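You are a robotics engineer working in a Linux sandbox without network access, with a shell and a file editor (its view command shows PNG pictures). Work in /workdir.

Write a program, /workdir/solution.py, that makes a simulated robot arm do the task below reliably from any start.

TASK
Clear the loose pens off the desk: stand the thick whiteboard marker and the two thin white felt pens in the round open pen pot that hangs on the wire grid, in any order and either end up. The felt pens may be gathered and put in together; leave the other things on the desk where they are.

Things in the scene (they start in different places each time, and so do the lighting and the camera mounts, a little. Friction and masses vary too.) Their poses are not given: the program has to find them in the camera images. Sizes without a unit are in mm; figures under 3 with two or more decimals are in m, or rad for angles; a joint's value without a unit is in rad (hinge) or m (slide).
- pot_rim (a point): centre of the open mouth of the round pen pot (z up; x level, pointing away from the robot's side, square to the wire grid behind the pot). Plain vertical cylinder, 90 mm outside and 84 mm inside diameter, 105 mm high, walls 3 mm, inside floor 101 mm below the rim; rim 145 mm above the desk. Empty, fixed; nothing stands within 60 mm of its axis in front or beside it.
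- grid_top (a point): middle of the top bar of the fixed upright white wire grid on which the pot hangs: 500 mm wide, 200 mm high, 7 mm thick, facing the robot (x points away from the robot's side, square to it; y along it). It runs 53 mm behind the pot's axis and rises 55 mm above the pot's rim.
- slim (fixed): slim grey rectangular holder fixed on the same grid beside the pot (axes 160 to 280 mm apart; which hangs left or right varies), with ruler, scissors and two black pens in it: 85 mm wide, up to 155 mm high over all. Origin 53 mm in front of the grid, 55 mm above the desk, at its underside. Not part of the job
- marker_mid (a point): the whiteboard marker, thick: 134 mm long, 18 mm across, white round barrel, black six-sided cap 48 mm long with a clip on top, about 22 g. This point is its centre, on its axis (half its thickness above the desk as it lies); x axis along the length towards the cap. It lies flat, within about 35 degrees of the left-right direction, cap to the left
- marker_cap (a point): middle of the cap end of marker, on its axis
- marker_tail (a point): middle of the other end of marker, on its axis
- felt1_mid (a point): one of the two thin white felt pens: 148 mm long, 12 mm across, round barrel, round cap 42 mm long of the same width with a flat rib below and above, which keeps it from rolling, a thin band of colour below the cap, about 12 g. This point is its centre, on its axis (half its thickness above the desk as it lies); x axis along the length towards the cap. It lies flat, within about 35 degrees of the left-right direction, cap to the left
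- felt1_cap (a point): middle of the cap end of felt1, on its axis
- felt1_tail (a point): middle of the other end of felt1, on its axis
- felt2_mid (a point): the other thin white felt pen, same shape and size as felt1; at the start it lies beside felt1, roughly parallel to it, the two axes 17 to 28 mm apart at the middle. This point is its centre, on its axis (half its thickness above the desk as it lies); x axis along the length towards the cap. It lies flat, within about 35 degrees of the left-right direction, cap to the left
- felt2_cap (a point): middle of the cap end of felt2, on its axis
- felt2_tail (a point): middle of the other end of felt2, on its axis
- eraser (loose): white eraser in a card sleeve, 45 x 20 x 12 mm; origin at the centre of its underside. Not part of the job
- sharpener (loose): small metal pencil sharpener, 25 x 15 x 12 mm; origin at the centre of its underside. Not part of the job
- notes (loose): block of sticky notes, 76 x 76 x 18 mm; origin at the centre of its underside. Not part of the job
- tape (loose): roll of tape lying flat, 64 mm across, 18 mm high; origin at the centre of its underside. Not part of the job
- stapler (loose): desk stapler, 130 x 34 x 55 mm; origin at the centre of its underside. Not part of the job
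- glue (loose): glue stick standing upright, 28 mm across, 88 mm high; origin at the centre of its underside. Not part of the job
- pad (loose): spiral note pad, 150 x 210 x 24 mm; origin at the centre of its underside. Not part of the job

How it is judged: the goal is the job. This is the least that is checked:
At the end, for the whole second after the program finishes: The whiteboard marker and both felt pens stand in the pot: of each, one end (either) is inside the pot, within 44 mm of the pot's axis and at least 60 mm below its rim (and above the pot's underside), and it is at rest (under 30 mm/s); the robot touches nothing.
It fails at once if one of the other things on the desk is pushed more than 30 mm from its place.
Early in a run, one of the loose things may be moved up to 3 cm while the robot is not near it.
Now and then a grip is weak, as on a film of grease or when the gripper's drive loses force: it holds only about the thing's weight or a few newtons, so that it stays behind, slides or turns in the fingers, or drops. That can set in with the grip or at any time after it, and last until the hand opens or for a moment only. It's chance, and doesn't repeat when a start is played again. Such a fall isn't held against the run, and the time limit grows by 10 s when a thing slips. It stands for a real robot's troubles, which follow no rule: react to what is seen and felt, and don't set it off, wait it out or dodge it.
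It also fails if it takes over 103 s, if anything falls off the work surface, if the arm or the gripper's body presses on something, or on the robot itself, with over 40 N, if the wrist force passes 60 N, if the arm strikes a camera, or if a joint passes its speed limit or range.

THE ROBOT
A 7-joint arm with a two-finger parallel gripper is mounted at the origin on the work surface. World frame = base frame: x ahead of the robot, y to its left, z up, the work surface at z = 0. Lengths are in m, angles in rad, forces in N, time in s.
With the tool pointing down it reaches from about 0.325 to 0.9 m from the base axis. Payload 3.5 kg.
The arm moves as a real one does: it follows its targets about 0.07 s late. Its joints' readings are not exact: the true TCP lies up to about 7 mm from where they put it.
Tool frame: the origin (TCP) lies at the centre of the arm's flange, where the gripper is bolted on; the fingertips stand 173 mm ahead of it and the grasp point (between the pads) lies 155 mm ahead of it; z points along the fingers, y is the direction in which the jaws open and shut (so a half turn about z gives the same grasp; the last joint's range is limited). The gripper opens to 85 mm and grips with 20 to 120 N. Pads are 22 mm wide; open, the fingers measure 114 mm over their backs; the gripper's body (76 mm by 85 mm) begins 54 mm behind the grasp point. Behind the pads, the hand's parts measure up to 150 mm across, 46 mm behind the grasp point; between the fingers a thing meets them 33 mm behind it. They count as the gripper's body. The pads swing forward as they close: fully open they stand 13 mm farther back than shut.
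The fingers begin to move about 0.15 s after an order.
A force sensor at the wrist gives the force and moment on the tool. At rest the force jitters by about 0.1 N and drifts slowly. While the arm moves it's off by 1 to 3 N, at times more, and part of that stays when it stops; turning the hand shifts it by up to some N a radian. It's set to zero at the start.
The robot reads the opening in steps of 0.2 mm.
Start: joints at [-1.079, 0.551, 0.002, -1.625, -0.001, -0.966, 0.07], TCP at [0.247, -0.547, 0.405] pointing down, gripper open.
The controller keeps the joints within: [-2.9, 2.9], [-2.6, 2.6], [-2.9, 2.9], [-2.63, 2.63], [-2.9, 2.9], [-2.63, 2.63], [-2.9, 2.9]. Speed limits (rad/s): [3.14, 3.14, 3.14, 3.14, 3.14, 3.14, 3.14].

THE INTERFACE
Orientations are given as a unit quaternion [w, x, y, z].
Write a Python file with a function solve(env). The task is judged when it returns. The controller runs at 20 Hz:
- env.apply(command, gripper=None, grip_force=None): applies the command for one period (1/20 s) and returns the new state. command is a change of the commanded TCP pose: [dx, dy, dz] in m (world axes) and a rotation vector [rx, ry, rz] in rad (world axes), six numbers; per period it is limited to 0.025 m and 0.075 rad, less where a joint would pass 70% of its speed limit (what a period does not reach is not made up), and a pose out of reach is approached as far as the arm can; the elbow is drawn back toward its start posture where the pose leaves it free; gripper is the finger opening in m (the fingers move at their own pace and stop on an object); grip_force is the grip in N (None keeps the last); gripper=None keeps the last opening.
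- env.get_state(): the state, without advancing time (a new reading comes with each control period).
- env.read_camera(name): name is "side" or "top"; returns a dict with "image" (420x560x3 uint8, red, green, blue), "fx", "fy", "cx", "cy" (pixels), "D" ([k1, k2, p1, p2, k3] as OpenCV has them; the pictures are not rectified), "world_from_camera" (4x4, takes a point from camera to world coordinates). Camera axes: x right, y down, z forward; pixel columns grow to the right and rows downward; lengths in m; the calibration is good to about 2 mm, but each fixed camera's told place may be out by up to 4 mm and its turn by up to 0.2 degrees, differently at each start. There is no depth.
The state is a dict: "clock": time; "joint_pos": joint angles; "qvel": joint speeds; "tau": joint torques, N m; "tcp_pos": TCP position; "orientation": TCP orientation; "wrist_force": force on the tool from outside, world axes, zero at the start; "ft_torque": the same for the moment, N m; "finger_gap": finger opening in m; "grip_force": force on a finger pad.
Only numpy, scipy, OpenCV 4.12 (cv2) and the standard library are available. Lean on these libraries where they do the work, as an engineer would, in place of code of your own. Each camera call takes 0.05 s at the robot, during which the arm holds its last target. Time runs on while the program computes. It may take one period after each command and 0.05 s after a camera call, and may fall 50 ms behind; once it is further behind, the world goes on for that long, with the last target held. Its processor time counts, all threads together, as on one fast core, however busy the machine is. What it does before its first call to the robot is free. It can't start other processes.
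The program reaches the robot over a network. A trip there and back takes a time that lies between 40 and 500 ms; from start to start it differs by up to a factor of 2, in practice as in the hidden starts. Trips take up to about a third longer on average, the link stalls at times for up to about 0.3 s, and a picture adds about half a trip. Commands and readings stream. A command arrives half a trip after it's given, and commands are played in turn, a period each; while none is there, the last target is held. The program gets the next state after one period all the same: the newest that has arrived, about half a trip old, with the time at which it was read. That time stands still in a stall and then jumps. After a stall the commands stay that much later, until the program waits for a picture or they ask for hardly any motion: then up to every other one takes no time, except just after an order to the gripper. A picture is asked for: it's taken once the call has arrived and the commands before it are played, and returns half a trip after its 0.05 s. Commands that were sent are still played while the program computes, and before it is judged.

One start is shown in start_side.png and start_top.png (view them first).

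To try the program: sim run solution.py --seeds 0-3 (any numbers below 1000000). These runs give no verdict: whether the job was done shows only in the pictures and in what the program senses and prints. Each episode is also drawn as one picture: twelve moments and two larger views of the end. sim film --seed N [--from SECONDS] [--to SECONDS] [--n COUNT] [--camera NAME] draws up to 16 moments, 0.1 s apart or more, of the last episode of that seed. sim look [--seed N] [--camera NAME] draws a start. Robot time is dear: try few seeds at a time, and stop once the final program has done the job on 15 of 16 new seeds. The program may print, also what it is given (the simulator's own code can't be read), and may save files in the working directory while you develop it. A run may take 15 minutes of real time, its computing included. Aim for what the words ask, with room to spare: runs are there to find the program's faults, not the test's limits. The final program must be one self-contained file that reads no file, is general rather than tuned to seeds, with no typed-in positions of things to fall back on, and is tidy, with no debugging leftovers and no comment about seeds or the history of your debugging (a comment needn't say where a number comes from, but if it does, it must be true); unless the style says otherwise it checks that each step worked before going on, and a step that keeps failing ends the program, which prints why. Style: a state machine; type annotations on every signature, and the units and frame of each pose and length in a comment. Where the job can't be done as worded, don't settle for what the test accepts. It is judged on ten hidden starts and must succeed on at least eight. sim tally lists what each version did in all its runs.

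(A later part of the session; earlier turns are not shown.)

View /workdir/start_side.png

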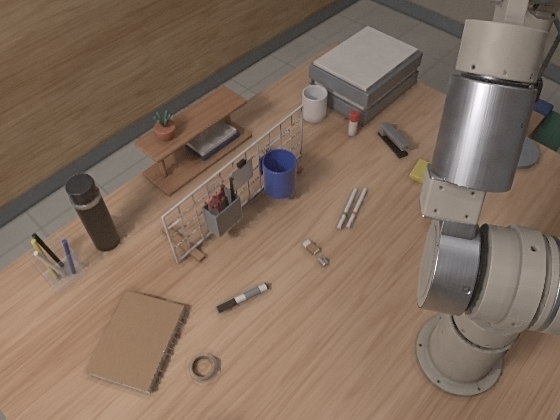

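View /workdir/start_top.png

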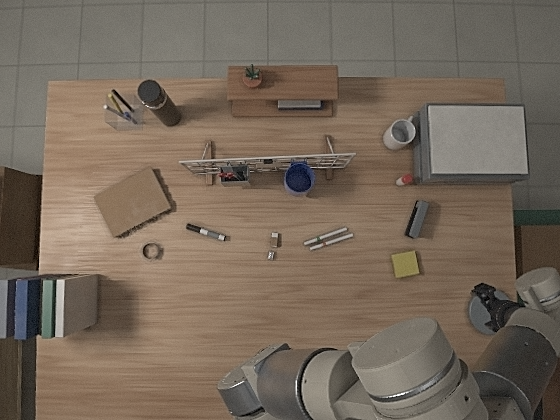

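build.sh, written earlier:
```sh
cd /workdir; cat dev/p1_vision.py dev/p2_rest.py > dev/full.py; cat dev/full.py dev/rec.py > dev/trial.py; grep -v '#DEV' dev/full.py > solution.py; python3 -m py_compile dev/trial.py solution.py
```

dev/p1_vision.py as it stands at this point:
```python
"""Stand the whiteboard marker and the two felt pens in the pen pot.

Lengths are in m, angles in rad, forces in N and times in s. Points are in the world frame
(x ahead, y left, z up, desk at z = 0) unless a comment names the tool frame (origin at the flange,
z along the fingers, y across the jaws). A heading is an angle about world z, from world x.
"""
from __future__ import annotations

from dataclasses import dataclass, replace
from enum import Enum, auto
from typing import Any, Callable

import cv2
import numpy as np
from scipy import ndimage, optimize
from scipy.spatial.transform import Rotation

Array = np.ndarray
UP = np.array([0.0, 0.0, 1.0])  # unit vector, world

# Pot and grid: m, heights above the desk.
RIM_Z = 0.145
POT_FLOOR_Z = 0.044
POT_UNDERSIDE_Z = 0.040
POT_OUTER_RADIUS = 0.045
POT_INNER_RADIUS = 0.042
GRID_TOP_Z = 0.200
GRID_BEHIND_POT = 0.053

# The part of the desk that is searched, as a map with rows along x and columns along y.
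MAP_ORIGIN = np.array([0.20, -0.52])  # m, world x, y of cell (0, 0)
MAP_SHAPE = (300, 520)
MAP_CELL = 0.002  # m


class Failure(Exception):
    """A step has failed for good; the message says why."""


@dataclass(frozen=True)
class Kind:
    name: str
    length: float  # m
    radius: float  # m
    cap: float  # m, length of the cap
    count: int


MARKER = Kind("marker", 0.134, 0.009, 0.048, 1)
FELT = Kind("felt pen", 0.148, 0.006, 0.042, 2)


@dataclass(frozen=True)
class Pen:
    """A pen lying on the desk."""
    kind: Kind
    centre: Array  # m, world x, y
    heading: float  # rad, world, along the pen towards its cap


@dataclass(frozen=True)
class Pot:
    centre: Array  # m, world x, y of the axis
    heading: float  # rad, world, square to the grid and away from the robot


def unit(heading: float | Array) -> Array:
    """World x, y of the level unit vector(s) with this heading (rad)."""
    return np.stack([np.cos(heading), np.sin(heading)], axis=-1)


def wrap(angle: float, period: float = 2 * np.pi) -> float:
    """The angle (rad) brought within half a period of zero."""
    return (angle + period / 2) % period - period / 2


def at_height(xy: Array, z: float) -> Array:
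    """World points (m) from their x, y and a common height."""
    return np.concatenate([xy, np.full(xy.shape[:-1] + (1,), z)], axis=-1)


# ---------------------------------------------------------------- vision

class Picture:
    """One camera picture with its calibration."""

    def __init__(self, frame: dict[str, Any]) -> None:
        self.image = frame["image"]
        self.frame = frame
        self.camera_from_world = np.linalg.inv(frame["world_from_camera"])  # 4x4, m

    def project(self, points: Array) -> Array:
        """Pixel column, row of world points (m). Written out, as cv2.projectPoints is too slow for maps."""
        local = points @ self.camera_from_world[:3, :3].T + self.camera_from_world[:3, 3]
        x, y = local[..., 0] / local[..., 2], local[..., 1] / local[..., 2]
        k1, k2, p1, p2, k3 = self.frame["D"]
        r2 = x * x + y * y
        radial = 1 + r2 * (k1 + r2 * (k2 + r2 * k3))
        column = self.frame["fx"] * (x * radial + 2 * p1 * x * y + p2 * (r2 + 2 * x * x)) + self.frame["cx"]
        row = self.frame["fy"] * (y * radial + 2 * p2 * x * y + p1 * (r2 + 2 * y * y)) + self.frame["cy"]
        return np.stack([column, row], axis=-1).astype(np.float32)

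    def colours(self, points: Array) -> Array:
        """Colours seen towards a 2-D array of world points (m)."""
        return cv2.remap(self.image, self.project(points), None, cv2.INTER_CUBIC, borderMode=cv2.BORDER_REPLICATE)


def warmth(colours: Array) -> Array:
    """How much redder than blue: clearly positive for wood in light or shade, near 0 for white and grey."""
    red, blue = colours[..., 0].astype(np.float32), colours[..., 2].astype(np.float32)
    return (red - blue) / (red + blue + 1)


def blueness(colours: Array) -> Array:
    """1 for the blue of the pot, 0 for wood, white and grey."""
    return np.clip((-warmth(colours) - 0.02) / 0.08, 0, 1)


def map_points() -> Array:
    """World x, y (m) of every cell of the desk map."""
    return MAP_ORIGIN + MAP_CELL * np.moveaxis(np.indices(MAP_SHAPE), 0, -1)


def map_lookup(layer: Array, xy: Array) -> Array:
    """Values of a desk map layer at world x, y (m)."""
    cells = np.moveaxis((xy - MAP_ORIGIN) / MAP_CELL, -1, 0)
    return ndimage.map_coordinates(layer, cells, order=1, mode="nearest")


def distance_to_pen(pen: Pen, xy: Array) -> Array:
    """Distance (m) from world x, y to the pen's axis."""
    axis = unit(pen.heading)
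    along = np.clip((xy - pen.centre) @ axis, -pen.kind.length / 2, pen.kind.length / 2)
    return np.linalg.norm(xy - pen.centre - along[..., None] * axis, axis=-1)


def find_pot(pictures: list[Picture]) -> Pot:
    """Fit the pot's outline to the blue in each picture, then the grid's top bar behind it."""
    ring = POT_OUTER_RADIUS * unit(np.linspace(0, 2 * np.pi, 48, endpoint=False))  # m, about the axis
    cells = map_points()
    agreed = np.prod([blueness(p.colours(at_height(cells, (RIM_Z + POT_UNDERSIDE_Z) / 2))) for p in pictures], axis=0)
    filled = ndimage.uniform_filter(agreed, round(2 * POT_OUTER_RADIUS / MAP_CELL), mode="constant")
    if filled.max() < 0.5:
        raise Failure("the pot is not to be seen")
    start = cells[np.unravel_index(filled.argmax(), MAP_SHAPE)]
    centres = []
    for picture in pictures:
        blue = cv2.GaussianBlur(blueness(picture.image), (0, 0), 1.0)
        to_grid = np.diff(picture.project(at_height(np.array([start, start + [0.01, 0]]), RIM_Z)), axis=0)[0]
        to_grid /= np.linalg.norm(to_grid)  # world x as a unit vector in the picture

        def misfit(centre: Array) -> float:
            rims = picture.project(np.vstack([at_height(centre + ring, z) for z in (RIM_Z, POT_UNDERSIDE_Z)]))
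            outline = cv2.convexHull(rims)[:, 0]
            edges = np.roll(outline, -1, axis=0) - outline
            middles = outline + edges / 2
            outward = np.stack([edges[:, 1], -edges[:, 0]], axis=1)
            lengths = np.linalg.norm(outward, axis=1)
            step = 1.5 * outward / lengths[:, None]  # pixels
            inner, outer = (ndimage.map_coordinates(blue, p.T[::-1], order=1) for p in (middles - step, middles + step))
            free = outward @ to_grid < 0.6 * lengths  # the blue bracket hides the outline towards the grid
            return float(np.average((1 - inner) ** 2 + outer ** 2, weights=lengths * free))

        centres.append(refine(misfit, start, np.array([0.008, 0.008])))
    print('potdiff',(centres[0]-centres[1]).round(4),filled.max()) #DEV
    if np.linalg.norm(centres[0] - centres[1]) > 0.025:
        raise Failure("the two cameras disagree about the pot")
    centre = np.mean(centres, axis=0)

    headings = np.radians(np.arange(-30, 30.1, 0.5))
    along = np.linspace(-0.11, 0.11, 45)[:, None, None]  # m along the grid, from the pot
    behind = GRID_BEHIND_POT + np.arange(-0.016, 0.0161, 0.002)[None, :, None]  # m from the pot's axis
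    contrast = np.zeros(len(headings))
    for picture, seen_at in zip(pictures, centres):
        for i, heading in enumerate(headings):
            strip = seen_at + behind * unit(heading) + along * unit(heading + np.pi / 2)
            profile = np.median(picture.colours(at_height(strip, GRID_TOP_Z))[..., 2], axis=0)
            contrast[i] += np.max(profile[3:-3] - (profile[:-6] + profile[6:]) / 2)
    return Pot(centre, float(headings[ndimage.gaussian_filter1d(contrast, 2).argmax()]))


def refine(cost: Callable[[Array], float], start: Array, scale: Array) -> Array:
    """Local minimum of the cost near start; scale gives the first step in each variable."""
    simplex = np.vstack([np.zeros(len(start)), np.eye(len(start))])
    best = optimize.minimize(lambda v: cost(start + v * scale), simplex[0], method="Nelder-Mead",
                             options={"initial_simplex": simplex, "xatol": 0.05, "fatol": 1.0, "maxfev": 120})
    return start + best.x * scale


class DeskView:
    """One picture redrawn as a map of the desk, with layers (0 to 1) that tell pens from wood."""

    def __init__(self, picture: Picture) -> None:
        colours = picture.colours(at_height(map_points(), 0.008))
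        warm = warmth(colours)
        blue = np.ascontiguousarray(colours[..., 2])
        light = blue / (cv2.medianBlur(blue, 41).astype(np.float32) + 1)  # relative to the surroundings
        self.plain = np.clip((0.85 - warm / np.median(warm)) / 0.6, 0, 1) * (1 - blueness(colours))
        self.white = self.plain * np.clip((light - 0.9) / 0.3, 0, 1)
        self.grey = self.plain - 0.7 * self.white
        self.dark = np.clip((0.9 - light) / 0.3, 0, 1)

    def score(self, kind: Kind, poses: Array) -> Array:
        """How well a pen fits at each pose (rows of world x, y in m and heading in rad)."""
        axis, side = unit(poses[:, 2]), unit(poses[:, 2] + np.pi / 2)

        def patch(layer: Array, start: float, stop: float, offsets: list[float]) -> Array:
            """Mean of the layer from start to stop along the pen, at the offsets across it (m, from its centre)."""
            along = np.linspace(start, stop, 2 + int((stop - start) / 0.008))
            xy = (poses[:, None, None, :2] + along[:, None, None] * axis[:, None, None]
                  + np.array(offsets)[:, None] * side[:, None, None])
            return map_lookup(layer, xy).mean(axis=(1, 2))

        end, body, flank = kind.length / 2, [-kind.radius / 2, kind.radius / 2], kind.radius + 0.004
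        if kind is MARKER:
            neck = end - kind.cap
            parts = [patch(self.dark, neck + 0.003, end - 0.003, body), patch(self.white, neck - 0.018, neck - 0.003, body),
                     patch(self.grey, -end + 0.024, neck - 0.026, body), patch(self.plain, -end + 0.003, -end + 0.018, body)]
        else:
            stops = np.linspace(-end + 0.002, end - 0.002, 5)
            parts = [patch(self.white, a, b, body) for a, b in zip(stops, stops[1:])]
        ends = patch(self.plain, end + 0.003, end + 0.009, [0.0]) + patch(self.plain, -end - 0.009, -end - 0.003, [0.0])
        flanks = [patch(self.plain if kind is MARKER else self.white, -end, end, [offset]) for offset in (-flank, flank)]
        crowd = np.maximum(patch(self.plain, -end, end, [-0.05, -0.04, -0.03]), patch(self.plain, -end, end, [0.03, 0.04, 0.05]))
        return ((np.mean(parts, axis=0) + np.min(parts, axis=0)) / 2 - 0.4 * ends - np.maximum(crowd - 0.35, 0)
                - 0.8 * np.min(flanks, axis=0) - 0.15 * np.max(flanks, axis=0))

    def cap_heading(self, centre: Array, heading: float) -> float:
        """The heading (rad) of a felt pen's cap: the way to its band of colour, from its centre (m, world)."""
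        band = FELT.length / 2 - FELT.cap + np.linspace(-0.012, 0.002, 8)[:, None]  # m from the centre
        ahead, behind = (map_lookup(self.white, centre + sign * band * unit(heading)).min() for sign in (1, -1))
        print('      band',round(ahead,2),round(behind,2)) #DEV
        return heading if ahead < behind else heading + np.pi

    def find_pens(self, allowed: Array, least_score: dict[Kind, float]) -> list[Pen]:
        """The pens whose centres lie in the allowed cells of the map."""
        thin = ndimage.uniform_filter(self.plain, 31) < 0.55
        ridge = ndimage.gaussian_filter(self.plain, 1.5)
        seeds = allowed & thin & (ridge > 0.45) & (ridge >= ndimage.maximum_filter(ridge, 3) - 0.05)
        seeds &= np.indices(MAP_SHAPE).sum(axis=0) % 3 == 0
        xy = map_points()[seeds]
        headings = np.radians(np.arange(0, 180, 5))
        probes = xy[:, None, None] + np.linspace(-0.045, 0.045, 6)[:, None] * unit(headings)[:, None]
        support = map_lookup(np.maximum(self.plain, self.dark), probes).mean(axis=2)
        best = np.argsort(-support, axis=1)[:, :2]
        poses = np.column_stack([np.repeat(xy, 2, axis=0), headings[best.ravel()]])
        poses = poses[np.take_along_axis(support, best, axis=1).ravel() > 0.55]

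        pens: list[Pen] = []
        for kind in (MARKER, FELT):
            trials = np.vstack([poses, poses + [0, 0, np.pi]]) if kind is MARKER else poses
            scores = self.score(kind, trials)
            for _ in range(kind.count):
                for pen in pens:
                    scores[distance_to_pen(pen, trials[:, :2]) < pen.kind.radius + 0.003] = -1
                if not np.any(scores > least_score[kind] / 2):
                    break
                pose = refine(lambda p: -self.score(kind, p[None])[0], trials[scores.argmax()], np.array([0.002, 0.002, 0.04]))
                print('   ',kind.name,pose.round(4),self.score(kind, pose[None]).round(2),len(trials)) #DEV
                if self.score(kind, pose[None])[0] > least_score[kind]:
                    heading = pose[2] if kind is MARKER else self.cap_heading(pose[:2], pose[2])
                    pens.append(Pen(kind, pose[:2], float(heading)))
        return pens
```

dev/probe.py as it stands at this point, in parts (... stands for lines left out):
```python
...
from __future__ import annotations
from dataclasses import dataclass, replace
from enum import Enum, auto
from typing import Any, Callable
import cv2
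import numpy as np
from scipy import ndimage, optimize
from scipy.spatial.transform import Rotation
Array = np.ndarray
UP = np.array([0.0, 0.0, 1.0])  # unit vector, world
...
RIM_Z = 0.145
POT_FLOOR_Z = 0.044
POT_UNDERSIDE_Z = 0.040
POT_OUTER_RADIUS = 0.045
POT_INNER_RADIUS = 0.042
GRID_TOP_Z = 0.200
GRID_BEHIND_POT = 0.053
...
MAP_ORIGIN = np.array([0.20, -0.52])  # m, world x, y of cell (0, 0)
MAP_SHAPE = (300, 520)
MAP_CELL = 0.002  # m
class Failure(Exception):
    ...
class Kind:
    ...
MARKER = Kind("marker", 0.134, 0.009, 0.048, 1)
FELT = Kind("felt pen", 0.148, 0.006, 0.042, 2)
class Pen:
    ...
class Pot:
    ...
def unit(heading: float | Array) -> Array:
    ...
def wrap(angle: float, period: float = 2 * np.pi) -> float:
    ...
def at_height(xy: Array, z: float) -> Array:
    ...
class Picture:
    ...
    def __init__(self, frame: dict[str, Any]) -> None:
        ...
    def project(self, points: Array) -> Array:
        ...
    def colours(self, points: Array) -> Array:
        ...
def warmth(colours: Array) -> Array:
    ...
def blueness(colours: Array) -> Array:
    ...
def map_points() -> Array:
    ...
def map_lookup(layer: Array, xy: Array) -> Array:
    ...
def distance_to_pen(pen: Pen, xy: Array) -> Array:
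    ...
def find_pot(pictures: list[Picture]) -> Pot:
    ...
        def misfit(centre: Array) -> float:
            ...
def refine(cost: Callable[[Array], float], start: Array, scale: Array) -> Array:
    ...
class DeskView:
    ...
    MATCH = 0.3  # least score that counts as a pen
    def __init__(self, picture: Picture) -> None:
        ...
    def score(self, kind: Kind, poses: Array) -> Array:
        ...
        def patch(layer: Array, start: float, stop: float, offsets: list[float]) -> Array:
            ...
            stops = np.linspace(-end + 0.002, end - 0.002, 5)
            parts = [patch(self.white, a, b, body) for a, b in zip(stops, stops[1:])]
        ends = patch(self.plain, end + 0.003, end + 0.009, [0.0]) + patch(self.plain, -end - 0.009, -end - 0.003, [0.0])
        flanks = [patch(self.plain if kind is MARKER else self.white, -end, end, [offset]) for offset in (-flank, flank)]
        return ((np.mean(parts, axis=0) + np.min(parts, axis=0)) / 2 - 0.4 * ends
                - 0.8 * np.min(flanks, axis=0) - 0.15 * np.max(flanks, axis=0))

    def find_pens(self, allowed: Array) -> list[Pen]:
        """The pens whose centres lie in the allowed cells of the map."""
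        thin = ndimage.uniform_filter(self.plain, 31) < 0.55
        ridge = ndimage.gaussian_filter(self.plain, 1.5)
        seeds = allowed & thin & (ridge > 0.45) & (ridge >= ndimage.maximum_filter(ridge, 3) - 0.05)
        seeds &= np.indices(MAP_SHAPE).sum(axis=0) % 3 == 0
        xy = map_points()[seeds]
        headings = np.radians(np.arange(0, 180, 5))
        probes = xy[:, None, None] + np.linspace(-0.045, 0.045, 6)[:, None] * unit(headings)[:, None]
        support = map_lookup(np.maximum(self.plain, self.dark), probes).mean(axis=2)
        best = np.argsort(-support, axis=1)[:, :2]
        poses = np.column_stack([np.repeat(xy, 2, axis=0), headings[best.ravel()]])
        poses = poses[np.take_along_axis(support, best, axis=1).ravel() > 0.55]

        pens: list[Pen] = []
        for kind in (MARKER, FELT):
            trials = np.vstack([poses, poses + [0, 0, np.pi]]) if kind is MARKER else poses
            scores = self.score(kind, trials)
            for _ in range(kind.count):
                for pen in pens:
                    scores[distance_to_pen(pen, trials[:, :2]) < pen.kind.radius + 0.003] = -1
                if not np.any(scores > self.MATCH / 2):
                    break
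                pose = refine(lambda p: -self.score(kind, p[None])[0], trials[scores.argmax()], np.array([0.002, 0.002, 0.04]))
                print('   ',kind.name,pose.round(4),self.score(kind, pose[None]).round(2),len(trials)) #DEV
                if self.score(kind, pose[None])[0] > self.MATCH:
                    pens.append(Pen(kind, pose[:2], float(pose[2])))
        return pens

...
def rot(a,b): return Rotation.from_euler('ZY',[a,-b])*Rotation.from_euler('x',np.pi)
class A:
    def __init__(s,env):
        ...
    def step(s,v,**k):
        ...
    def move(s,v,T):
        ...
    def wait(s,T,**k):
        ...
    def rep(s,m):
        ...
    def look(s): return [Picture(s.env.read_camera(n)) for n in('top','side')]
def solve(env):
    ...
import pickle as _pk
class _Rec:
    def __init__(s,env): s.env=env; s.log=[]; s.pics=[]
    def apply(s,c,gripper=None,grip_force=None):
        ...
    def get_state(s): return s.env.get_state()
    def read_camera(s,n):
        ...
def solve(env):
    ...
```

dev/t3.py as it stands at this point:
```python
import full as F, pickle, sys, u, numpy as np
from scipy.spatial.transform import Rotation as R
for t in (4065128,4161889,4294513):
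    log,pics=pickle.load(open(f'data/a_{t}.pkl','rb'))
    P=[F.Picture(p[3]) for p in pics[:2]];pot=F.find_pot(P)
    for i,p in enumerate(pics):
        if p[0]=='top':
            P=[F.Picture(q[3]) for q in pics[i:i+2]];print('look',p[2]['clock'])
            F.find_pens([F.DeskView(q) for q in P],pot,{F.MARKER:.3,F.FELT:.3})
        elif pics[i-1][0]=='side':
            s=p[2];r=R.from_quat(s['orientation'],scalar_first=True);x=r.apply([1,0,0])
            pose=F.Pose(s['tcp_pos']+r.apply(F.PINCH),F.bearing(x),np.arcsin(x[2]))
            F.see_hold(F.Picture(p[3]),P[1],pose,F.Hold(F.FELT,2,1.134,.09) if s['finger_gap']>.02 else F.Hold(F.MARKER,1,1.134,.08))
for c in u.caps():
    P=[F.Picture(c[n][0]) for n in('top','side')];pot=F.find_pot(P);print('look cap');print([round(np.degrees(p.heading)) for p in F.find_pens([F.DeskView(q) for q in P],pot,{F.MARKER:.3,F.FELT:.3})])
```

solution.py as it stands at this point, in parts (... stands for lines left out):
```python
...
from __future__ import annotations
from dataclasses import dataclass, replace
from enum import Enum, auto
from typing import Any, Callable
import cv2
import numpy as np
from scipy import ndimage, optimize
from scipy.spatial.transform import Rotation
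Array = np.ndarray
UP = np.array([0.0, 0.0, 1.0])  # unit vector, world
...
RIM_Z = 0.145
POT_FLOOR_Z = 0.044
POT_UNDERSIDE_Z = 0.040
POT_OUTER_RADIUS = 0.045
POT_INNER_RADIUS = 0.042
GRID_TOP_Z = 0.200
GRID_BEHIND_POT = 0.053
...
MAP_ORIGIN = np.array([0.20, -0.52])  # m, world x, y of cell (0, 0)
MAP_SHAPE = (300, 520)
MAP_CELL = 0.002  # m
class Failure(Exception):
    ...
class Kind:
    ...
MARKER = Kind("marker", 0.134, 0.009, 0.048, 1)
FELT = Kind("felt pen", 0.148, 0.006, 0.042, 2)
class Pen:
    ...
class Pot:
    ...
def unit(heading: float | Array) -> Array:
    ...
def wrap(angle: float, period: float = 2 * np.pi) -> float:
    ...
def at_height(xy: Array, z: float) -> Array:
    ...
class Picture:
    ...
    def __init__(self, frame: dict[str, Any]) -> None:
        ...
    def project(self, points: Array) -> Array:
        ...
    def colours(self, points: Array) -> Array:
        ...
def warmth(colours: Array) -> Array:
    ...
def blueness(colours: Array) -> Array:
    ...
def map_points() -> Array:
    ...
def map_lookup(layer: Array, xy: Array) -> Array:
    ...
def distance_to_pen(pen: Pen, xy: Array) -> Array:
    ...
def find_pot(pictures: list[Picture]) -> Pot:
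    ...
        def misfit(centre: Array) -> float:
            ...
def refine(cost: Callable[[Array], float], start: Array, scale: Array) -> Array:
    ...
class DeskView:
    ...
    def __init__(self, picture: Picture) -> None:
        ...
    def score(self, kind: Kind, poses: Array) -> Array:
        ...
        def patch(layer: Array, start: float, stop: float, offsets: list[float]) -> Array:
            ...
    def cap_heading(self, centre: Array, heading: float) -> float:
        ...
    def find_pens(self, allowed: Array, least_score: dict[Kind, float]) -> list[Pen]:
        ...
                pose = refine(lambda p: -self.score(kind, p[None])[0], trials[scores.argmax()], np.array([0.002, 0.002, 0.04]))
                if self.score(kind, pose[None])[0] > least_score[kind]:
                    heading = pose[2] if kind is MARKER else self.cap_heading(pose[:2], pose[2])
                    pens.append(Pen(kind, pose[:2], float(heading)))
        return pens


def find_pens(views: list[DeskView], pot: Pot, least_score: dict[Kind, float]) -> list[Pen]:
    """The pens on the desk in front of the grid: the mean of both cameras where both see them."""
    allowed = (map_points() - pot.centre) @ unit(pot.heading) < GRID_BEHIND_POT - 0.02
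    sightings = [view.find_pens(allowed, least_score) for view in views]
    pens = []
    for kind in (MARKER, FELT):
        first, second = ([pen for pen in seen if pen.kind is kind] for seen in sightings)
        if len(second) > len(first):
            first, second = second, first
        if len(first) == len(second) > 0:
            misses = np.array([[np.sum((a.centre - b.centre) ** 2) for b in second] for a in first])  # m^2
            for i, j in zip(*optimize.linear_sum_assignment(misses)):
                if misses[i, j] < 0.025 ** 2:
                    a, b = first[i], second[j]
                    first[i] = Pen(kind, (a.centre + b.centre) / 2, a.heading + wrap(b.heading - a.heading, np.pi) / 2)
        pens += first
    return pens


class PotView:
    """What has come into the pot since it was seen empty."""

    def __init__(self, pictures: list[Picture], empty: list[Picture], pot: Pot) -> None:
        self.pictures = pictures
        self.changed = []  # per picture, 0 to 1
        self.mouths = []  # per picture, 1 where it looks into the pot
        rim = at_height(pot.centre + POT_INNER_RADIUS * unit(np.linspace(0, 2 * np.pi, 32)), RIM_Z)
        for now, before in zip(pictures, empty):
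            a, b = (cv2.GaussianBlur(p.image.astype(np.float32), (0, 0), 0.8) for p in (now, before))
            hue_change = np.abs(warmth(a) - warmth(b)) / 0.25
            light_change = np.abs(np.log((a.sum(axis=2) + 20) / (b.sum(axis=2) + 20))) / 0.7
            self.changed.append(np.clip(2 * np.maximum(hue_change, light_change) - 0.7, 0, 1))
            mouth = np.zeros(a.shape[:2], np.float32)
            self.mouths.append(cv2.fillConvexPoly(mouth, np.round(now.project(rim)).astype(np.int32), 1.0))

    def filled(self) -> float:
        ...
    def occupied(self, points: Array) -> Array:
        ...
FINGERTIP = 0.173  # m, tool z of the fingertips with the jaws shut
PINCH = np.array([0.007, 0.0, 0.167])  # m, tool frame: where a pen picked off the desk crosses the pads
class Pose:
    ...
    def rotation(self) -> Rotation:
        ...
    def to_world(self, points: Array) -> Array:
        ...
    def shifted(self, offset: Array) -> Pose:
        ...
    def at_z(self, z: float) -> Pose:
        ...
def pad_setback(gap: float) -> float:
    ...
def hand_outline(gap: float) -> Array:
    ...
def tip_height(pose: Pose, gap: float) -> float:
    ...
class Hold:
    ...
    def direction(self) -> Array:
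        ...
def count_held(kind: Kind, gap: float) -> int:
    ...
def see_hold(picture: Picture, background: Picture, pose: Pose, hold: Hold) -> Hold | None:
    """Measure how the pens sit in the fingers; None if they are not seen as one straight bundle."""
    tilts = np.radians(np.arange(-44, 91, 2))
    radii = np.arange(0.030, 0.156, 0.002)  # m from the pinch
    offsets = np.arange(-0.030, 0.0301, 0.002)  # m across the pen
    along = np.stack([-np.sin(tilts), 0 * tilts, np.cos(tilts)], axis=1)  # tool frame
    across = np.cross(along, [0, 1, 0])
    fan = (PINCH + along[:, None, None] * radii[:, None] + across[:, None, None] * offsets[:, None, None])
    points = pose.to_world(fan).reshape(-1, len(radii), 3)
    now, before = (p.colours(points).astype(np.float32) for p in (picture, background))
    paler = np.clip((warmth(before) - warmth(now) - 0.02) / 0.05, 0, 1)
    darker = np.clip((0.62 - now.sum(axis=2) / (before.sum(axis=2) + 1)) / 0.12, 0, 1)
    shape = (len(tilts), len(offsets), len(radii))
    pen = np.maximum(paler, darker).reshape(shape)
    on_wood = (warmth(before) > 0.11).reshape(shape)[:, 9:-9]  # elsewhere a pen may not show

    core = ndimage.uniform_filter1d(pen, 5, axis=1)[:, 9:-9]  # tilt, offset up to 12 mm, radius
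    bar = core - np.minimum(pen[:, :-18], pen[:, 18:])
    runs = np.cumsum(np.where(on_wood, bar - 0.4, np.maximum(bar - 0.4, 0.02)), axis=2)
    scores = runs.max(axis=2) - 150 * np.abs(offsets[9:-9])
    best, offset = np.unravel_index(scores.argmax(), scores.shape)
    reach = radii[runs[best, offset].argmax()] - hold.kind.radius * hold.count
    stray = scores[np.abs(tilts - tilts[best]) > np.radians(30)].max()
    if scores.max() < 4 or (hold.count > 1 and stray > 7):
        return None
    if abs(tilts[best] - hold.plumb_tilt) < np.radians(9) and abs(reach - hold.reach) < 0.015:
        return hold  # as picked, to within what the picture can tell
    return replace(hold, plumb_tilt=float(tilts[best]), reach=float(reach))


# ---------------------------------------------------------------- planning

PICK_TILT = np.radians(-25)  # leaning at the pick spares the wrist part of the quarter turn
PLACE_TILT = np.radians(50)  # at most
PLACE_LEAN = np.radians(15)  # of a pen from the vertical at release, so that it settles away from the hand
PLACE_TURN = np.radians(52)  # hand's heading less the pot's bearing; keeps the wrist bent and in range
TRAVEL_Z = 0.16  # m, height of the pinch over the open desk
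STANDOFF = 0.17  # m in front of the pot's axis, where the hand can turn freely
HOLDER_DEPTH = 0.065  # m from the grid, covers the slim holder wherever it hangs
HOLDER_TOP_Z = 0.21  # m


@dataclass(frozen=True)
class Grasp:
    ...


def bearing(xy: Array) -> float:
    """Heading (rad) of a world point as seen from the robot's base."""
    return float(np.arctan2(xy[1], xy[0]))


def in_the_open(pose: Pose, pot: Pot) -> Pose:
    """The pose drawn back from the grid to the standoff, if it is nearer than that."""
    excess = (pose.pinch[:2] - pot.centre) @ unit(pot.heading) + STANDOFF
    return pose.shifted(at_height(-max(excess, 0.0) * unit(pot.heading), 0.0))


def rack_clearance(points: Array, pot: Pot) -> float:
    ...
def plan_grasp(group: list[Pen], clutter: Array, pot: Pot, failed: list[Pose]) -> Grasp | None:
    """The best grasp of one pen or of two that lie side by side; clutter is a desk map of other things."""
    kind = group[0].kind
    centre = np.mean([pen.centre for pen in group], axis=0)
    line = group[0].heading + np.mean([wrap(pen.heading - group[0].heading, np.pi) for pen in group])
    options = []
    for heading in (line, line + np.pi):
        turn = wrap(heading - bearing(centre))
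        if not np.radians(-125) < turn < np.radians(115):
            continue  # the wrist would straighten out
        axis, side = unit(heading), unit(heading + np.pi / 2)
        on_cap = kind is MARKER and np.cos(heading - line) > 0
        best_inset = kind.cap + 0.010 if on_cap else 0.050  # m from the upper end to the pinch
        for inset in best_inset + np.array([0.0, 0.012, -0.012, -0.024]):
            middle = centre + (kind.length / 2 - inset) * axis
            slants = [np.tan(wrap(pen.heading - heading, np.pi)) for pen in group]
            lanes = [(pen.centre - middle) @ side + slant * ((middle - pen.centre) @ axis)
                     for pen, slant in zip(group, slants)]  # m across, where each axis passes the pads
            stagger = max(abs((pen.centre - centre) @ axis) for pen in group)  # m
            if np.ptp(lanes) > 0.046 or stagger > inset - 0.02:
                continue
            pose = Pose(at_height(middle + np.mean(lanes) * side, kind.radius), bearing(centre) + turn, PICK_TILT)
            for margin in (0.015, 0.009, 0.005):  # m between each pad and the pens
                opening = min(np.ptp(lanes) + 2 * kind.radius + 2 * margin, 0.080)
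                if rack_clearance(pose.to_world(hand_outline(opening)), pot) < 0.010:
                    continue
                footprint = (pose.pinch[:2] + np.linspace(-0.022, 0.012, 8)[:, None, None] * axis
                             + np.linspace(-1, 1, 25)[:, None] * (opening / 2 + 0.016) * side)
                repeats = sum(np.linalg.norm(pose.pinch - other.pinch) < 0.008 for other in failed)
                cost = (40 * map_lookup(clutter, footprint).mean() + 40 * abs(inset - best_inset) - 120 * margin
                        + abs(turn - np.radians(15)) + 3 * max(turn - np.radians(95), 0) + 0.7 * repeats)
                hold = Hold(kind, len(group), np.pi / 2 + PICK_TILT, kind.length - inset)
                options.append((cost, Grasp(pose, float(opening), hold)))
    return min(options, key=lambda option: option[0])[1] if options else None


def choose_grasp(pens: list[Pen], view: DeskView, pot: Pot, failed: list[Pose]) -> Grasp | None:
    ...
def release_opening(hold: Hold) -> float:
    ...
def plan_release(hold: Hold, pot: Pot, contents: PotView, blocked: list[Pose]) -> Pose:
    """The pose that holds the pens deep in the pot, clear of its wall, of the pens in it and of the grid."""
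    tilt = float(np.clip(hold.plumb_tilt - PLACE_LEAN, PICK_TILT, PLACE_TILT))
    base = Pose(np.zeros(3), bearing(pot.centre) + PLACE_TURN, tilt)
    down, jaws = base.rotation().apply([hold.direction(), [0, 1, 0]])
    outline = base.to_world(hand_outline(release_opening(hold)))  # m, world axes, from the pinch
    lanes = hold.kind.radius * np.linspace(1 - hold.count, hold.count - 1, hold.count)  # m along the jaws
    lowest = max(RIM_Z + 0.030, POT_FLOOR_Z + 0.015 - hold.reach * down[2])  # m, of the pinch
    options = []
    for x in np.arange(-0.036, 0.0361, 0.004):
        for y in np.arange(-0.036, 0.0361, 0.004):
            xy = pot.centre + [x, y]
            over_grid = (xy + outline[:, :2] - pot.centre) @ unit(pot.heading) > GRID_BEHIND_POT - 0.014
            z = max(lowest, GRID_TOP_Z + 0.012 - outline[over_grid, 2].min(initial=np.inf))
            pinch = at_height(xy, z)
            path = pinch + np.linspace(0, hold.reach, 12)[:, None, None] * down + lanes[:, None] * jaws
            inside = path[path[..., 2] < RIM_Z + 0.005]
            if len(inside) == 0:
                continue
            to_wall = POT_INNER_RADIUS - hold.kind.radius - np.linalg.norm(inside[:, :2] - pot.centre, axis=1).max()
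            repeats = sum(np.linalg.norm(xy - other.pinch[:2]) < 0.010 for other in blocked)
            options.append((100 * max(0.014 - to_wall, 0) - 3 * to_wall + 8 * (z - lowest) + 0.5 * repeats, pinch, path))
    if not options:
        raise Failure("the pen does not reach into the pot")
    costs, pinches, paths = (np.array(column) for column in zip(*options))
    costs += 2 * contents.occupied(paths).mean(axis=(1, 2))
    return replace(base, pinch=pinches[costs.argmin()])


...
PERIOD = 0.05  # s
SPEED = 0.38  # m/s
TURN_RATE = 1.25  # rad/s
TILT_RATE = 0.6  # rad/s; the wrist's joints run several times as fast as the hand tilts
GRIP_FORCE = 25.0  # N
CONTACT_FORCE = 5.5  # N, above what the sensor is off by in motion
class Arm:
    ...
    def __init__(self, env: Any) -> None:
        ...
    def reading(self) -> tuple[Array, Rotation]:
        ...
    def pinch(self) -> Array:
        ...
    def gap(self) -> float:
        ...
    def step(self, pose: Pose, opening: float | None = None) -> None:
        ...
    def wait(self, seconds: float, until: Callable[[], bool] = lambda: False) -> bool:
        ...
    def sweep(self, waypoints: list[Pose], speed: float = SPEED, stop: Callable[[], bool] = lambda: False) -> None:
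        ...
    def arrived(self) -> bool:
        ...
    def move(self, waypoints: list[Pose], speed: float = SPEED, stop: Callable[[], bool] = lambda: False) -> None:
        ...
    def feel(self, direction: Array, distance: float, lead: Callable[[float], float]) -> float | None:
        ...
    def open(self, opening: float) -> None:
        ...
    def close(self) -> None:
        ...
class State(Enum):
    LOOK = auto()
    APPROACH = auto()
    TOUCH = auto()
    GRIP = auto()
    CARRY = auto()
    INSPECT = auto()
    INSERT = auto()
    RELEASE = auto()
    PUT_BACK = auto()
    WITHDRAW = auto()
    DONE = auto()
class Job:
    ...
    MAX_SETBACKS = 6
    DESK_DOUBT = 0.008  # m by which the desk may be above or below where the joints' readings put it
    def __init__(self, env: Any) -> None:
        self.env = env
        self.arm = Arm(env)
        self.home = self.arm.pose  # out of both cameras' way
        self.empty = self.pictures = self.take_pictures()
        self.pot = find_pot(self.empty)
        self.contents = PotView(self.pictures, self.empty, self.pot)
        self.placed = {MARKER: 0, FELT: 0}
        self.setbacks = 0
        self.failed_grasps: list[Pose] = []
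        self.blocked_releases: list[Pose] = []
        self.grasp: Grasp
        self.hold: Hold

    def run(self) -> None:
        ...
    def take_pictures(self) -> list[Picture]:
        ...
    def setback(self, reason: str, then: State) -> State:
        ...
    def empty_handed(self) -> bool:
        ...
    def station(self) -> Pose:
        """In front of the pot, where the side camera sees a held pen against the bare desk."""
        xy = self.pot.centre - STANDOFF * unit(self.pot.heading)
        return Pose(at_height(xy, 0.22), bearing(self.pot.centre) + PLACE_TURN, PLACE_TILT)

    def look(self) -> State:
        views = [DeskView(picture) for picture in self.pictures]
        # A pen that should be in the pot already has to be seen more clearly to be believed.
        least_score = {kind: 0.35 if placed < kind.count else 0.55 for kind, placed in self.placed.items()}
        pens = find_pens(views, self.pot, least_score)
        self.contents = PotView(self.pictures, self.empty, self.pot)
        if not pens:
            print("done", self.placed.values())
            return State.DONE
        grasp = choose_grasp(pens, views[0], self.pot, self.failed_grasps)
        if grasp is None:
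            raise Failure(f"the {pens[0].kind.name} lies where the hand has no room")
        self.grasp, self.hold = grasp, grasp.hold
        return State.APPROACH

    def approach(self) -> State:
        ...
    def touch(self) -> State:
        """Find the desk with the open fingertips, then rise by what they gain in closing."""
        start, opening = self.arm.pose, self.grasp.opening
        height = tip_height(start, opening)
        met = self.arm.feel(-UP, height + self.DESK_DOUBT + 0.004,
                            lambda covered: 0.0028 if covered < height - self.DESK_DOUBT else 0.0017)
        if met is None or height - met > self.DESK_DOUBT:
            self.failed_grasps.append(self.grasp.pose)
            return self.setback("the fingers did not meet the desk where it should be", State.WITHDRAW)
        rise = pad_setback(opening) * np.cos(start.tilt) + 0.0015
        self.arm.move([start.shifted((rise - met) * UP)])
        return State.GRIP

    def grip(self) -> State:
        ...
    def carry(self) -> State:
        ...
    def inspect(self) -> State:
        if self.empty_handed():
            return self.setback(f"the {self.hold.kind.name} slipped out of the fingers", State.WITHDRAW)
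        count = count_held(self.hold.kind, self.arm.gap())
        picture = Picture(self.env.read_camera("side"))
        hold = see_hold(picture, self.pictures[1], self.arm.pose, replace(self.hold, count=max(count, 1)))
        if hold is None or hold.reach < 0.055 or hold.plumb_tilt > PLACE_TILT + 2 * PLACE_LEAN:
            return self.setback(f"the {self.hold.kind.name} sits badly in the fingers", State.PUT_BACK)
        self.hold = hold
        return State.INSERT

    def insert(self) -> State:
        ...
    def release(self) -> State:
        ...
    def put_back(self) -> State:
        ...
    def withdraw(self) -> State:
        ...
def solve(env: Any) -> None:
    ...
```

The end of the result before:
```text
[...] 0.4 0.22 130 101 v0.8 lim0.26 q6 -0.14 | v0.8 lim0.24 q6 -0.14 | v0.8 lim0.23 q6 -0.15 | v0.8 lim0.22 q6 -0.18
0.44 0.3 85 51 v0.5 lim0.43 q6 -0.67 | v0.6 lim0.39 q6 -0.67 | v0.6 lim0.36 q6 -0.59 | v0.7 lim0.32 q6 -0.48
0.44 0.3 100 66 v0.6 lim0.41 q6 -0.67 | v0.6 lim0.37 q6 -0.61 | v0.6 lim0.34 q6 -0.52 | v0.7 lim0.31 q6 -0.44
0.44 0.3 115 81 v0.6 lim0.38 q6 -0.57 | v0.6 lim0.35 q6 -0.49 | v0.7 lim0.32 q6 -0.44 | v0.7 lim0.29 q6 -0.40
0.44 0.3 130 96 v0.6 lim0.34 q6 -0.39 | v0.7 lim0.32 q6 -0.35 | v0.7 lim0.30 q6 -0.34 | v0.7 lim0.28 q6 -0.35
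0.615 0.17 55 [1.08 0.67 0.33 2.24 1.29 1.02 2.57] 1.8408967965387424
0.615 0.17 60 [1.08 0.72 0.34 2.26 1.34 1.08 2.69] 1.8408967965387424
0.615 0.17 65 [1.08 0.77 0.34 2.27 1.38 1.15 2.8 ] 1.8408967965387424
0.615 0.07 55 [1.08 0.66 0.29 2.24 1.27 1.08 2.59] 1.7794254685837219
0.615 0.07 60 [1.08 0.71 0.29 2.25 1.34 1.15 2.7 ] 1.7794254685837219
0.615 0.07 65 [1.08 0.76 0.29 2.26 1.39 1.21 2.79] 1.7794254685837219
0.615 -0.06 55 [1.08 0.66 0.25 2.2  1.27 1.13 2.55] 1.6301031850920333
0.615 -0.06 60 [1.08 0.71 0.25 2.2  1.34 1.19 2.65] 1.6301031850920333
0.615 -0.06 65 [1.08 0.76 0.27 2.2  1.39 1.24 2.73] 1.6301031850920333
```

```bash
cd /workdir; cat > dev/ed.py <<'E'
def sub(s,a,b):
    assert s.count(a)==1,(a,s.count(a)); return s.replace(a,b)
def between(s,a,b,new):
    i=s.index(a);j=s.index(b,i);return s[:i]+new+s[j:]
E
python3 - <<'E'
import sys; sys.path.insert(0,'dev')
from ed import *
s=open('dev/p1_vision.py').read()
s=s.replace("        print('      band',round(ahead,2),round(behind,2)) #DEV\n","")
s=sub(s,"    count: int\n","    count: int\n    least_score: float  # of a match in a picture that counts as this kind of pen\n")
s=sub(s,"0.048, 1)","0.048, 1, 0.5)");s=sub(s,"0.042, 2)","0.042, 2, 0.33)")
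s=sub(s,"def find_pens(self, allowed: Array, least_score: dict[Kind, float])","def find_pens(self, allowed: Array)")
s=s[:s.index("        pens: list[Pen] = []")]+'''        trials = {MARKER: np.vstack([poses, poses + [0, 0, np.pi]]), FELT: poses}
        scores = {kind: self.score(kind, trials[kind]) for kind in trials}
        pens: list[Pen] = []
        while len(poses) and scores:  # best match first, so that no pen is taken for two
            kind = max(scores, key=lambda k: scores[k].max())
            pose = refine(lambda p: -self.score(kind, p[None])[0], trials[kind][scores[kind].argmax()],
                          np.array([0.002, 0.002, 0.04]))
            pen = Pen(kind, pose[:2], float(pose[2] if kind is MARKER else self.cap_heading(pose[:2], pose[2])))
            is_new = all(distance_to_pen(other, pen.centre) > other.kind.radius or abs(np.sin(other.heading - pen.heading)) > 0.3
                         for other in pens)
            found = is_new and self.score(kind, pose[None])[0] > kind.least_score
            if self.score(kind, pose[None])[0]>.2: print('   ',kind.name,pose.round(4),self.score(kind, pose[None]).round(2),int(found)) #DEV
            if found:
                pens.append(pen)
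                for other in scores:
                    scores[other][distance_to_pen(pen, trials[other][:, :2]) < kind.radius + 0.003] = -1
            if not found or sum(other.kind is kind for other in pens) == kind.count:
                del scores[kind]
        return pens
'''
open('dev/p1_vision.py','w').write(s)

s=open('dev/p2_rest.py').read()
s=sub(s,", pot: Pot, least_score: dict[Kind, float])",", pot: Pot)")
s=sub(s,"view.find_pens(allowed, least_score)","view.find_pens(allowed)")
s=between(s,"        # A pen that should be in the pot","        self.contents = PotView","        pens = find_pens(views, self.pot)\n")
s=between(s,"    reach = radii[runs","\n\n# ------",'''    end = runs[best, offset].argmax()
    stray = scores[np.abs(tilts - tilts[best]) > np.radians(30)].max()
    if scores.max() < 3 or (hold.count > 1 and stray > 7):
        print('    hold none',scores.max(),stray) #DEV
        return None
    strip = pen[best, offset + 2:offset + 17, :end + 1] + 1e-3
    middles = offsets[offset + 2:offset + 17] @ strip / strip.sum(axis=0)  # m across, at each radius
    slope = np.polyfit(radii[:end + 1], middles, 1, w=strip.max(axis=0))[0]
    plumb_tilt = float(tilts[best] + np.arctan(slope))
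    reach = float(radii[end] - hold.kind.radius * hold.count)  # the end's own width shows as length
    print('    hold',np.degrees([tilts[best],plumb_tilt]).round(),round(reach,3),offsets[9+offset].round(3),scores.max().round(1),stray.round(1),'expected',np.degrees(hold.plumb_tilt).round(),round(hold.reach,3)) #DEV
    # Small differences from what is expected are more likely the picture's fault than the grip's.
    return replace(hold, plumb_tilt=plumb_tilt if abs(plumb_tilt - hold.plumb_tilt) > np.radians(8) else hold.plumb_tilt,
                   reach=reach if abs(reach - hold.reach) > 0.018 else hold.reach)
''')
s=between(s,"PICK_TILT =","PLACE_LEAN",'''PICK_TILT = np.radians(-25)  # leaning at the pick spares the wrist part of the quarter turn
OUTWARD_PICK_TILT = np.radians(-11)  # when the lean points the fingers away from the base
SHOW_TILT = np.radians(50)  # at which a held pen is shown to the side camera
PLACE_TILT = np.radians(60)  # at most
''')
s=sub(s,"+ PLACE_TURN, PLACE_TILT)","+ PLACE_TURN, SHOW_TILT)")
s=sub(s,"Pose(at_height(xy, 0.22),","Pose(at_height(xy, 0.13 + self.grasp.hold.reach),")
s=sub(s," or hold.plumb_tilt > PLACE_TILT + 2 * PLACE_LEAN","")
s=sub(s,"POT_FLOOR_Z + 0.015 - hold.reach","RIM_Z - PLACE_DEPTH - hold.reach")
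s=sub(s,"TRAVEL_Z = ","PLACE_DEPTH = 0.075  # m of the lower end below the rim at release, if the pen reaches that far\nTRAVEL_Z = ")
s=between(s,"        turn = wrap(heading - bearing(centre))","            middle = centre",'''        turn = wrap(heading - bearing(centre))
        if not np.radians(-125) < turn < np.radians(160):
            continue  # the last joint would run out of range
        tilt = float(np.interp(abs(turn), np.radians([100, 120]), [PICK_TILT, OUTWARD_PICK_TILT]))
        axis, side = unit(heading), unit(heading + np.pi / 2)
        stagger = max(abs((pen.centre - centre) @ axis) for pen in group)  # m
        cap_up = all(np.cos(heading - pen.heading) > 0 for pen in group)
        # The inset is the length (m) from the pinch to the upper end.
        if len(group) == 2:  # two round barrels roll each other out of the pads; their ribbed caps hold
            best_inset, penalty = max(0.024, stagger + 0.018), 0.0 if cap_up else 8.0
        else:  # on the round barrel, near the centre of mass
            best_inset, penalty = kind.cap + 0.010 if cap_up and kind is MARKER else 0.050, 0.0
        for inset in best_inset + np.array([0.0, 0.012, -0.012, -0.024, 0.024]):
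''')
s=sub(s,"            stagger = max(abs((pen.centre - centre) @ axis) for pen in group)  # m\n            if np.ptp(lanes) > 0.046 or stagger > inset - 0.02:","            if np.ptp(lanes) > 0.048 or inset - stagger < 0.016:")
s=sub(s,"bearing(centre) + turn, PICK_TILT)","bearing(centre) + turn, tilt)")
s=sub(s,"cost = (40 * map_lookup","cost = (penalty + 40 * map_lookup")
s=sub(s,"3 * max(turn - np.radians(95), 0)","2 * max(turn - np.radians(95), 0)")
s=sub(s,"np.pi / 2 + PICK_TILT, kind","np.pi / 2 + tilt, kind")
s=sub(s,"np.cos(start.tilt) + 0.0015","np.cos(start.tilt) + 0.001")
open('dev/p2_rest.py','w').write(s)
E
sed -i 's/,{F.MARKER:.3,F.FELT:.3}//' dev/t3.py; sh dev/build.sh
cat > dev/short.sh <<'E'
sed -E 's/ +(marker|felt) (pen )?\[ *([-0-9.]+) +([-0-9.]+)[^]]*\] \[([^]]*)\] ([0-9]+)/\1\5\/\6/; s/marker/M/; s/felt/F/' | grep -v potdiff | tr '\n' ' ' | sed 's/look/\nlook/g; s/ hold/\n hold/g'
E
python3 dev/t3.py | sh dev/short.sh; echo; python3 dev/fake.py
```

```text

look 0.2083 M0.84/1 F0.79/1 F0.72/1 M0.79/1 F0.73/1 F0.7/1 
look 7.6667 M0.86/1 F0.78/1 F0.73/1 M0.8/1 F0.73/1 F0.7/1    
 hold [64. 62.] 0.073 0.0 15.1 1.0 expected 65.0 0.08 
look 27.4 F0.79/1 F0.74/1 M0.23/0 F0.73/1 F0.7/1 
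look 40.325 F0.45/1 F0.52/1 M0.23/0 F0.6/1 F0.63/1    
 hold [62. 62.] 0.072 -0.004 6.2 0.1 expected 65.0 0.09 
look 62.9917 F0.58/1 F0.64/1 M0.21/0 F0.55/1 F0.62/1 
look 75.7167 F0.56/1 M0.43/0 F0.66/1 F0.6/1 F0.63/1    
 hold [64. 63.] 0.11 -0.008 11.1 0.4 expected 65.0 0.09 
look 98.8667 F0.6/1 F0.65/1 M0.23/0 F0.68/1 M0.44/0 F0.66/1 
look 0.2833 M0.78/1 F0.77/1 F0.67/1 M0.75/1 F0.69/1 F0.6/1    
 hold [54. 59.] 0.073 0.0 15.1 1.9 expected 65.0 0.08 
look 25.0583 F0.68/1 F0.76/1 M0.3/0 F0.69/1 F0.6/1 M0.28/0 
look 39.7083 F0.83/1 F0.7/1 M0.31/0 F0.68/1 F0.61/1 M0.3/0    
 hold [56. 59.] 0.084 0.0 18.7 3.4 expected 65.0 0.09 
look 62.4833 M0.29/0 F0.24/0 M0.27/0 
look 0.1917 M0.77/1 F0.68/1 F0.59/1 M0.82/1 F0.71/1 F0.75/1    
 hold [64. 65.] 0.077 0.0 16.8 -0.3 expected 65.0 0.08 
look 22.0917 F0.68/1 F0.6/1 M0.34/0 F0.71/1 F0.76/1 M0.25/0 
look 32.9917 F0.67/1 F0.62/1 M0.34/0 F0.75/1 F0.71/1 M0.25/0 
look 45.9083 F0.66/1 F0.59/1 M0.36/0 F0.76/1 F0.65/1 M0.27/0 
look 57.5333 F0.65/1 F0.59/1 M0.36/0 F0.72/1 F0.64/1 M0.26/0 
look 70.575 F0.65/1 F0.55/1 M0.36/0 F0.75/1 F0.65/1 M0.24/0 
look 84.1667 F0.66/1 F0.55/1 M0.36/0 F0.78/1 F0.63/1 M0.25/0 
look 96.85 F0.67/1 F0.58/1 M0.34/0 F0.78/1 F0.63/1 M0.25/0 
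look cap M0.84/1 F0.79/1 F0.72/1 M0.79/1 F0.73/1 F0.7/1 [69, 101, 106] 
look cap M0.7/1 F0.82/1 F0.72/1 M0.79/1 F0.76/1 F0.67/1 [111, 68, 69] 
look cap M0.77/1 F0.68/1 F0.59/1 M0.82/1 F0.71/1 F0.75/1 [79, 67, 70] 
look cap M0.78/1 F0.77/1 F0.67/1 M0.75/1 F0.69/1 F0.6/1 [116, 82, 80] 
look cap M0.82/1 F0.74/1 F0.69/1 M0.83/1 F0.71/1 F0.66/1 [83, 92, 94] 
look cap M0.76/1 F0.65/1 F0.73/1 M0.77/1 F0.58/1 F0.49/1 [115, 98, 98] 
look cap M0.83/1 F0.83/1 F0.73/1 M0.81/1 F0.76/1 F0.66/1 [120, 76, 72] 
look cap M0.72/1 F0.65/1 F0.6/1 M0.71/1 F0.6/1 F0.51/1 [65, 96, 98] 
look cap M0.73/1 F0.55/1 F0.62/1 M0.78/1 F0.43/1 F0.36/1 [77, 104, 109] 
look cap M0.78/1 F0.7/1 F0.62/1 M0.8/1 F0.55/1 F0.54/1 [78, 79, 83] 
look cap M0.84/1 F0.69/1 F0.65/1 M0.77/1 F0.45/1 F0.48/1 [99, 111, 111] 
look cap M0.75/1 F0.68/1 F0.69/1 M0.66/1 F0.67/1 F0.61/1 [70, 77, 76] 
[ 0.65 -0.09] [ 0.46 -0.22] 69 v 1.19 carry lim 0.42 7 carry t 19.2 | [0.45 0.23] 103 v 1.05 carry lim 0.39 4 approach t 20.4
[ 0.63 -0.1 ] [0.44 0.23] 111 v 1.31 carry lim 0.33 7 carry t 20.0 | [ 0.47 -0.17] 69 v 1.21 carry lim 0.46 4 carry t 19.8
[ 0.62 -0.17] [ 0.47 -0.2 ] -101 v 1.34 carry lim 0.42 4 carry t 19.8 | [0.48 0.28] 69 v 1.07 carry lim 0.44 4 approach t 20.7
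[ 0.62 -0.12] [0.47 0.2 ] 116 v 1.28 carry lim 0.32 7 carry t 20.1 | [ 0.47 -0.16] 81 v 1.17 carry lim 0.42 7 withdraw t 20.0
[0.65 0.14] [ 0.46 -0.2 ] -97 v 1.73 carry lim 0.33 4 carry t 20.5 | [0.47 0.29] 93 v 1.34 carry lim 0.43 4 withdraw t 20.5
[ 0.64 -0.1 ] [0.47 0.26] 115 v 1.27 carry lim 0.35 7 carry t 20.1 | [ 0.46 -0.18] 98 v 1.13 carry lim 0.29 7 withdraw t 20.7
[ 0.63 -0.06] [0.46 0.21] 120 v 1.32 carry lim 0.32 7 carry t 20.1 | [ 0.48 -0.14] 74 v 1.22 carry lim 0.45 4 carry t 19.8
[0.64 0.1 ] [0.49 0.24] 65 v 1.55 carry lim 0.33 7 carry t 19.8 | [ 0.43 -0.12] 97 v 1.45 approach lim 0.25 7 withdraw t 20.5
[0.62 0.16] [0.45 0.24] 77 v 1.55 carry lim 0.31 7 carry t 19.8 | [ 0.44 -0.15] 107 v 1.45 approach lim 0.23 7 withdraw t 21.0
[0.65 0.11] [0.48 0.26] 78 v 1.45 carry lim 0.35 7 carry t 19.8 | [ 0.47 -0.16] 81 v 1.26 carry lim 0.43 7 withdraw t 20.2
[0.64 0.14] [0.45 0.17] 99 v 1.61 carry lim 0.32 7 carry t 20.0 | [ 0.44 -0.13] 111 v 1.66 approach lim 0.23 7 withdraw t 21.1
[ 0.65 -0.11] [0.48 0.24] 70 v 1.29 carry lim 0.39 7 carry t 19.7 | [ 0.47 -0.18] 76 v 1.15 carry lim 0.49 4 approach t 19.8
```

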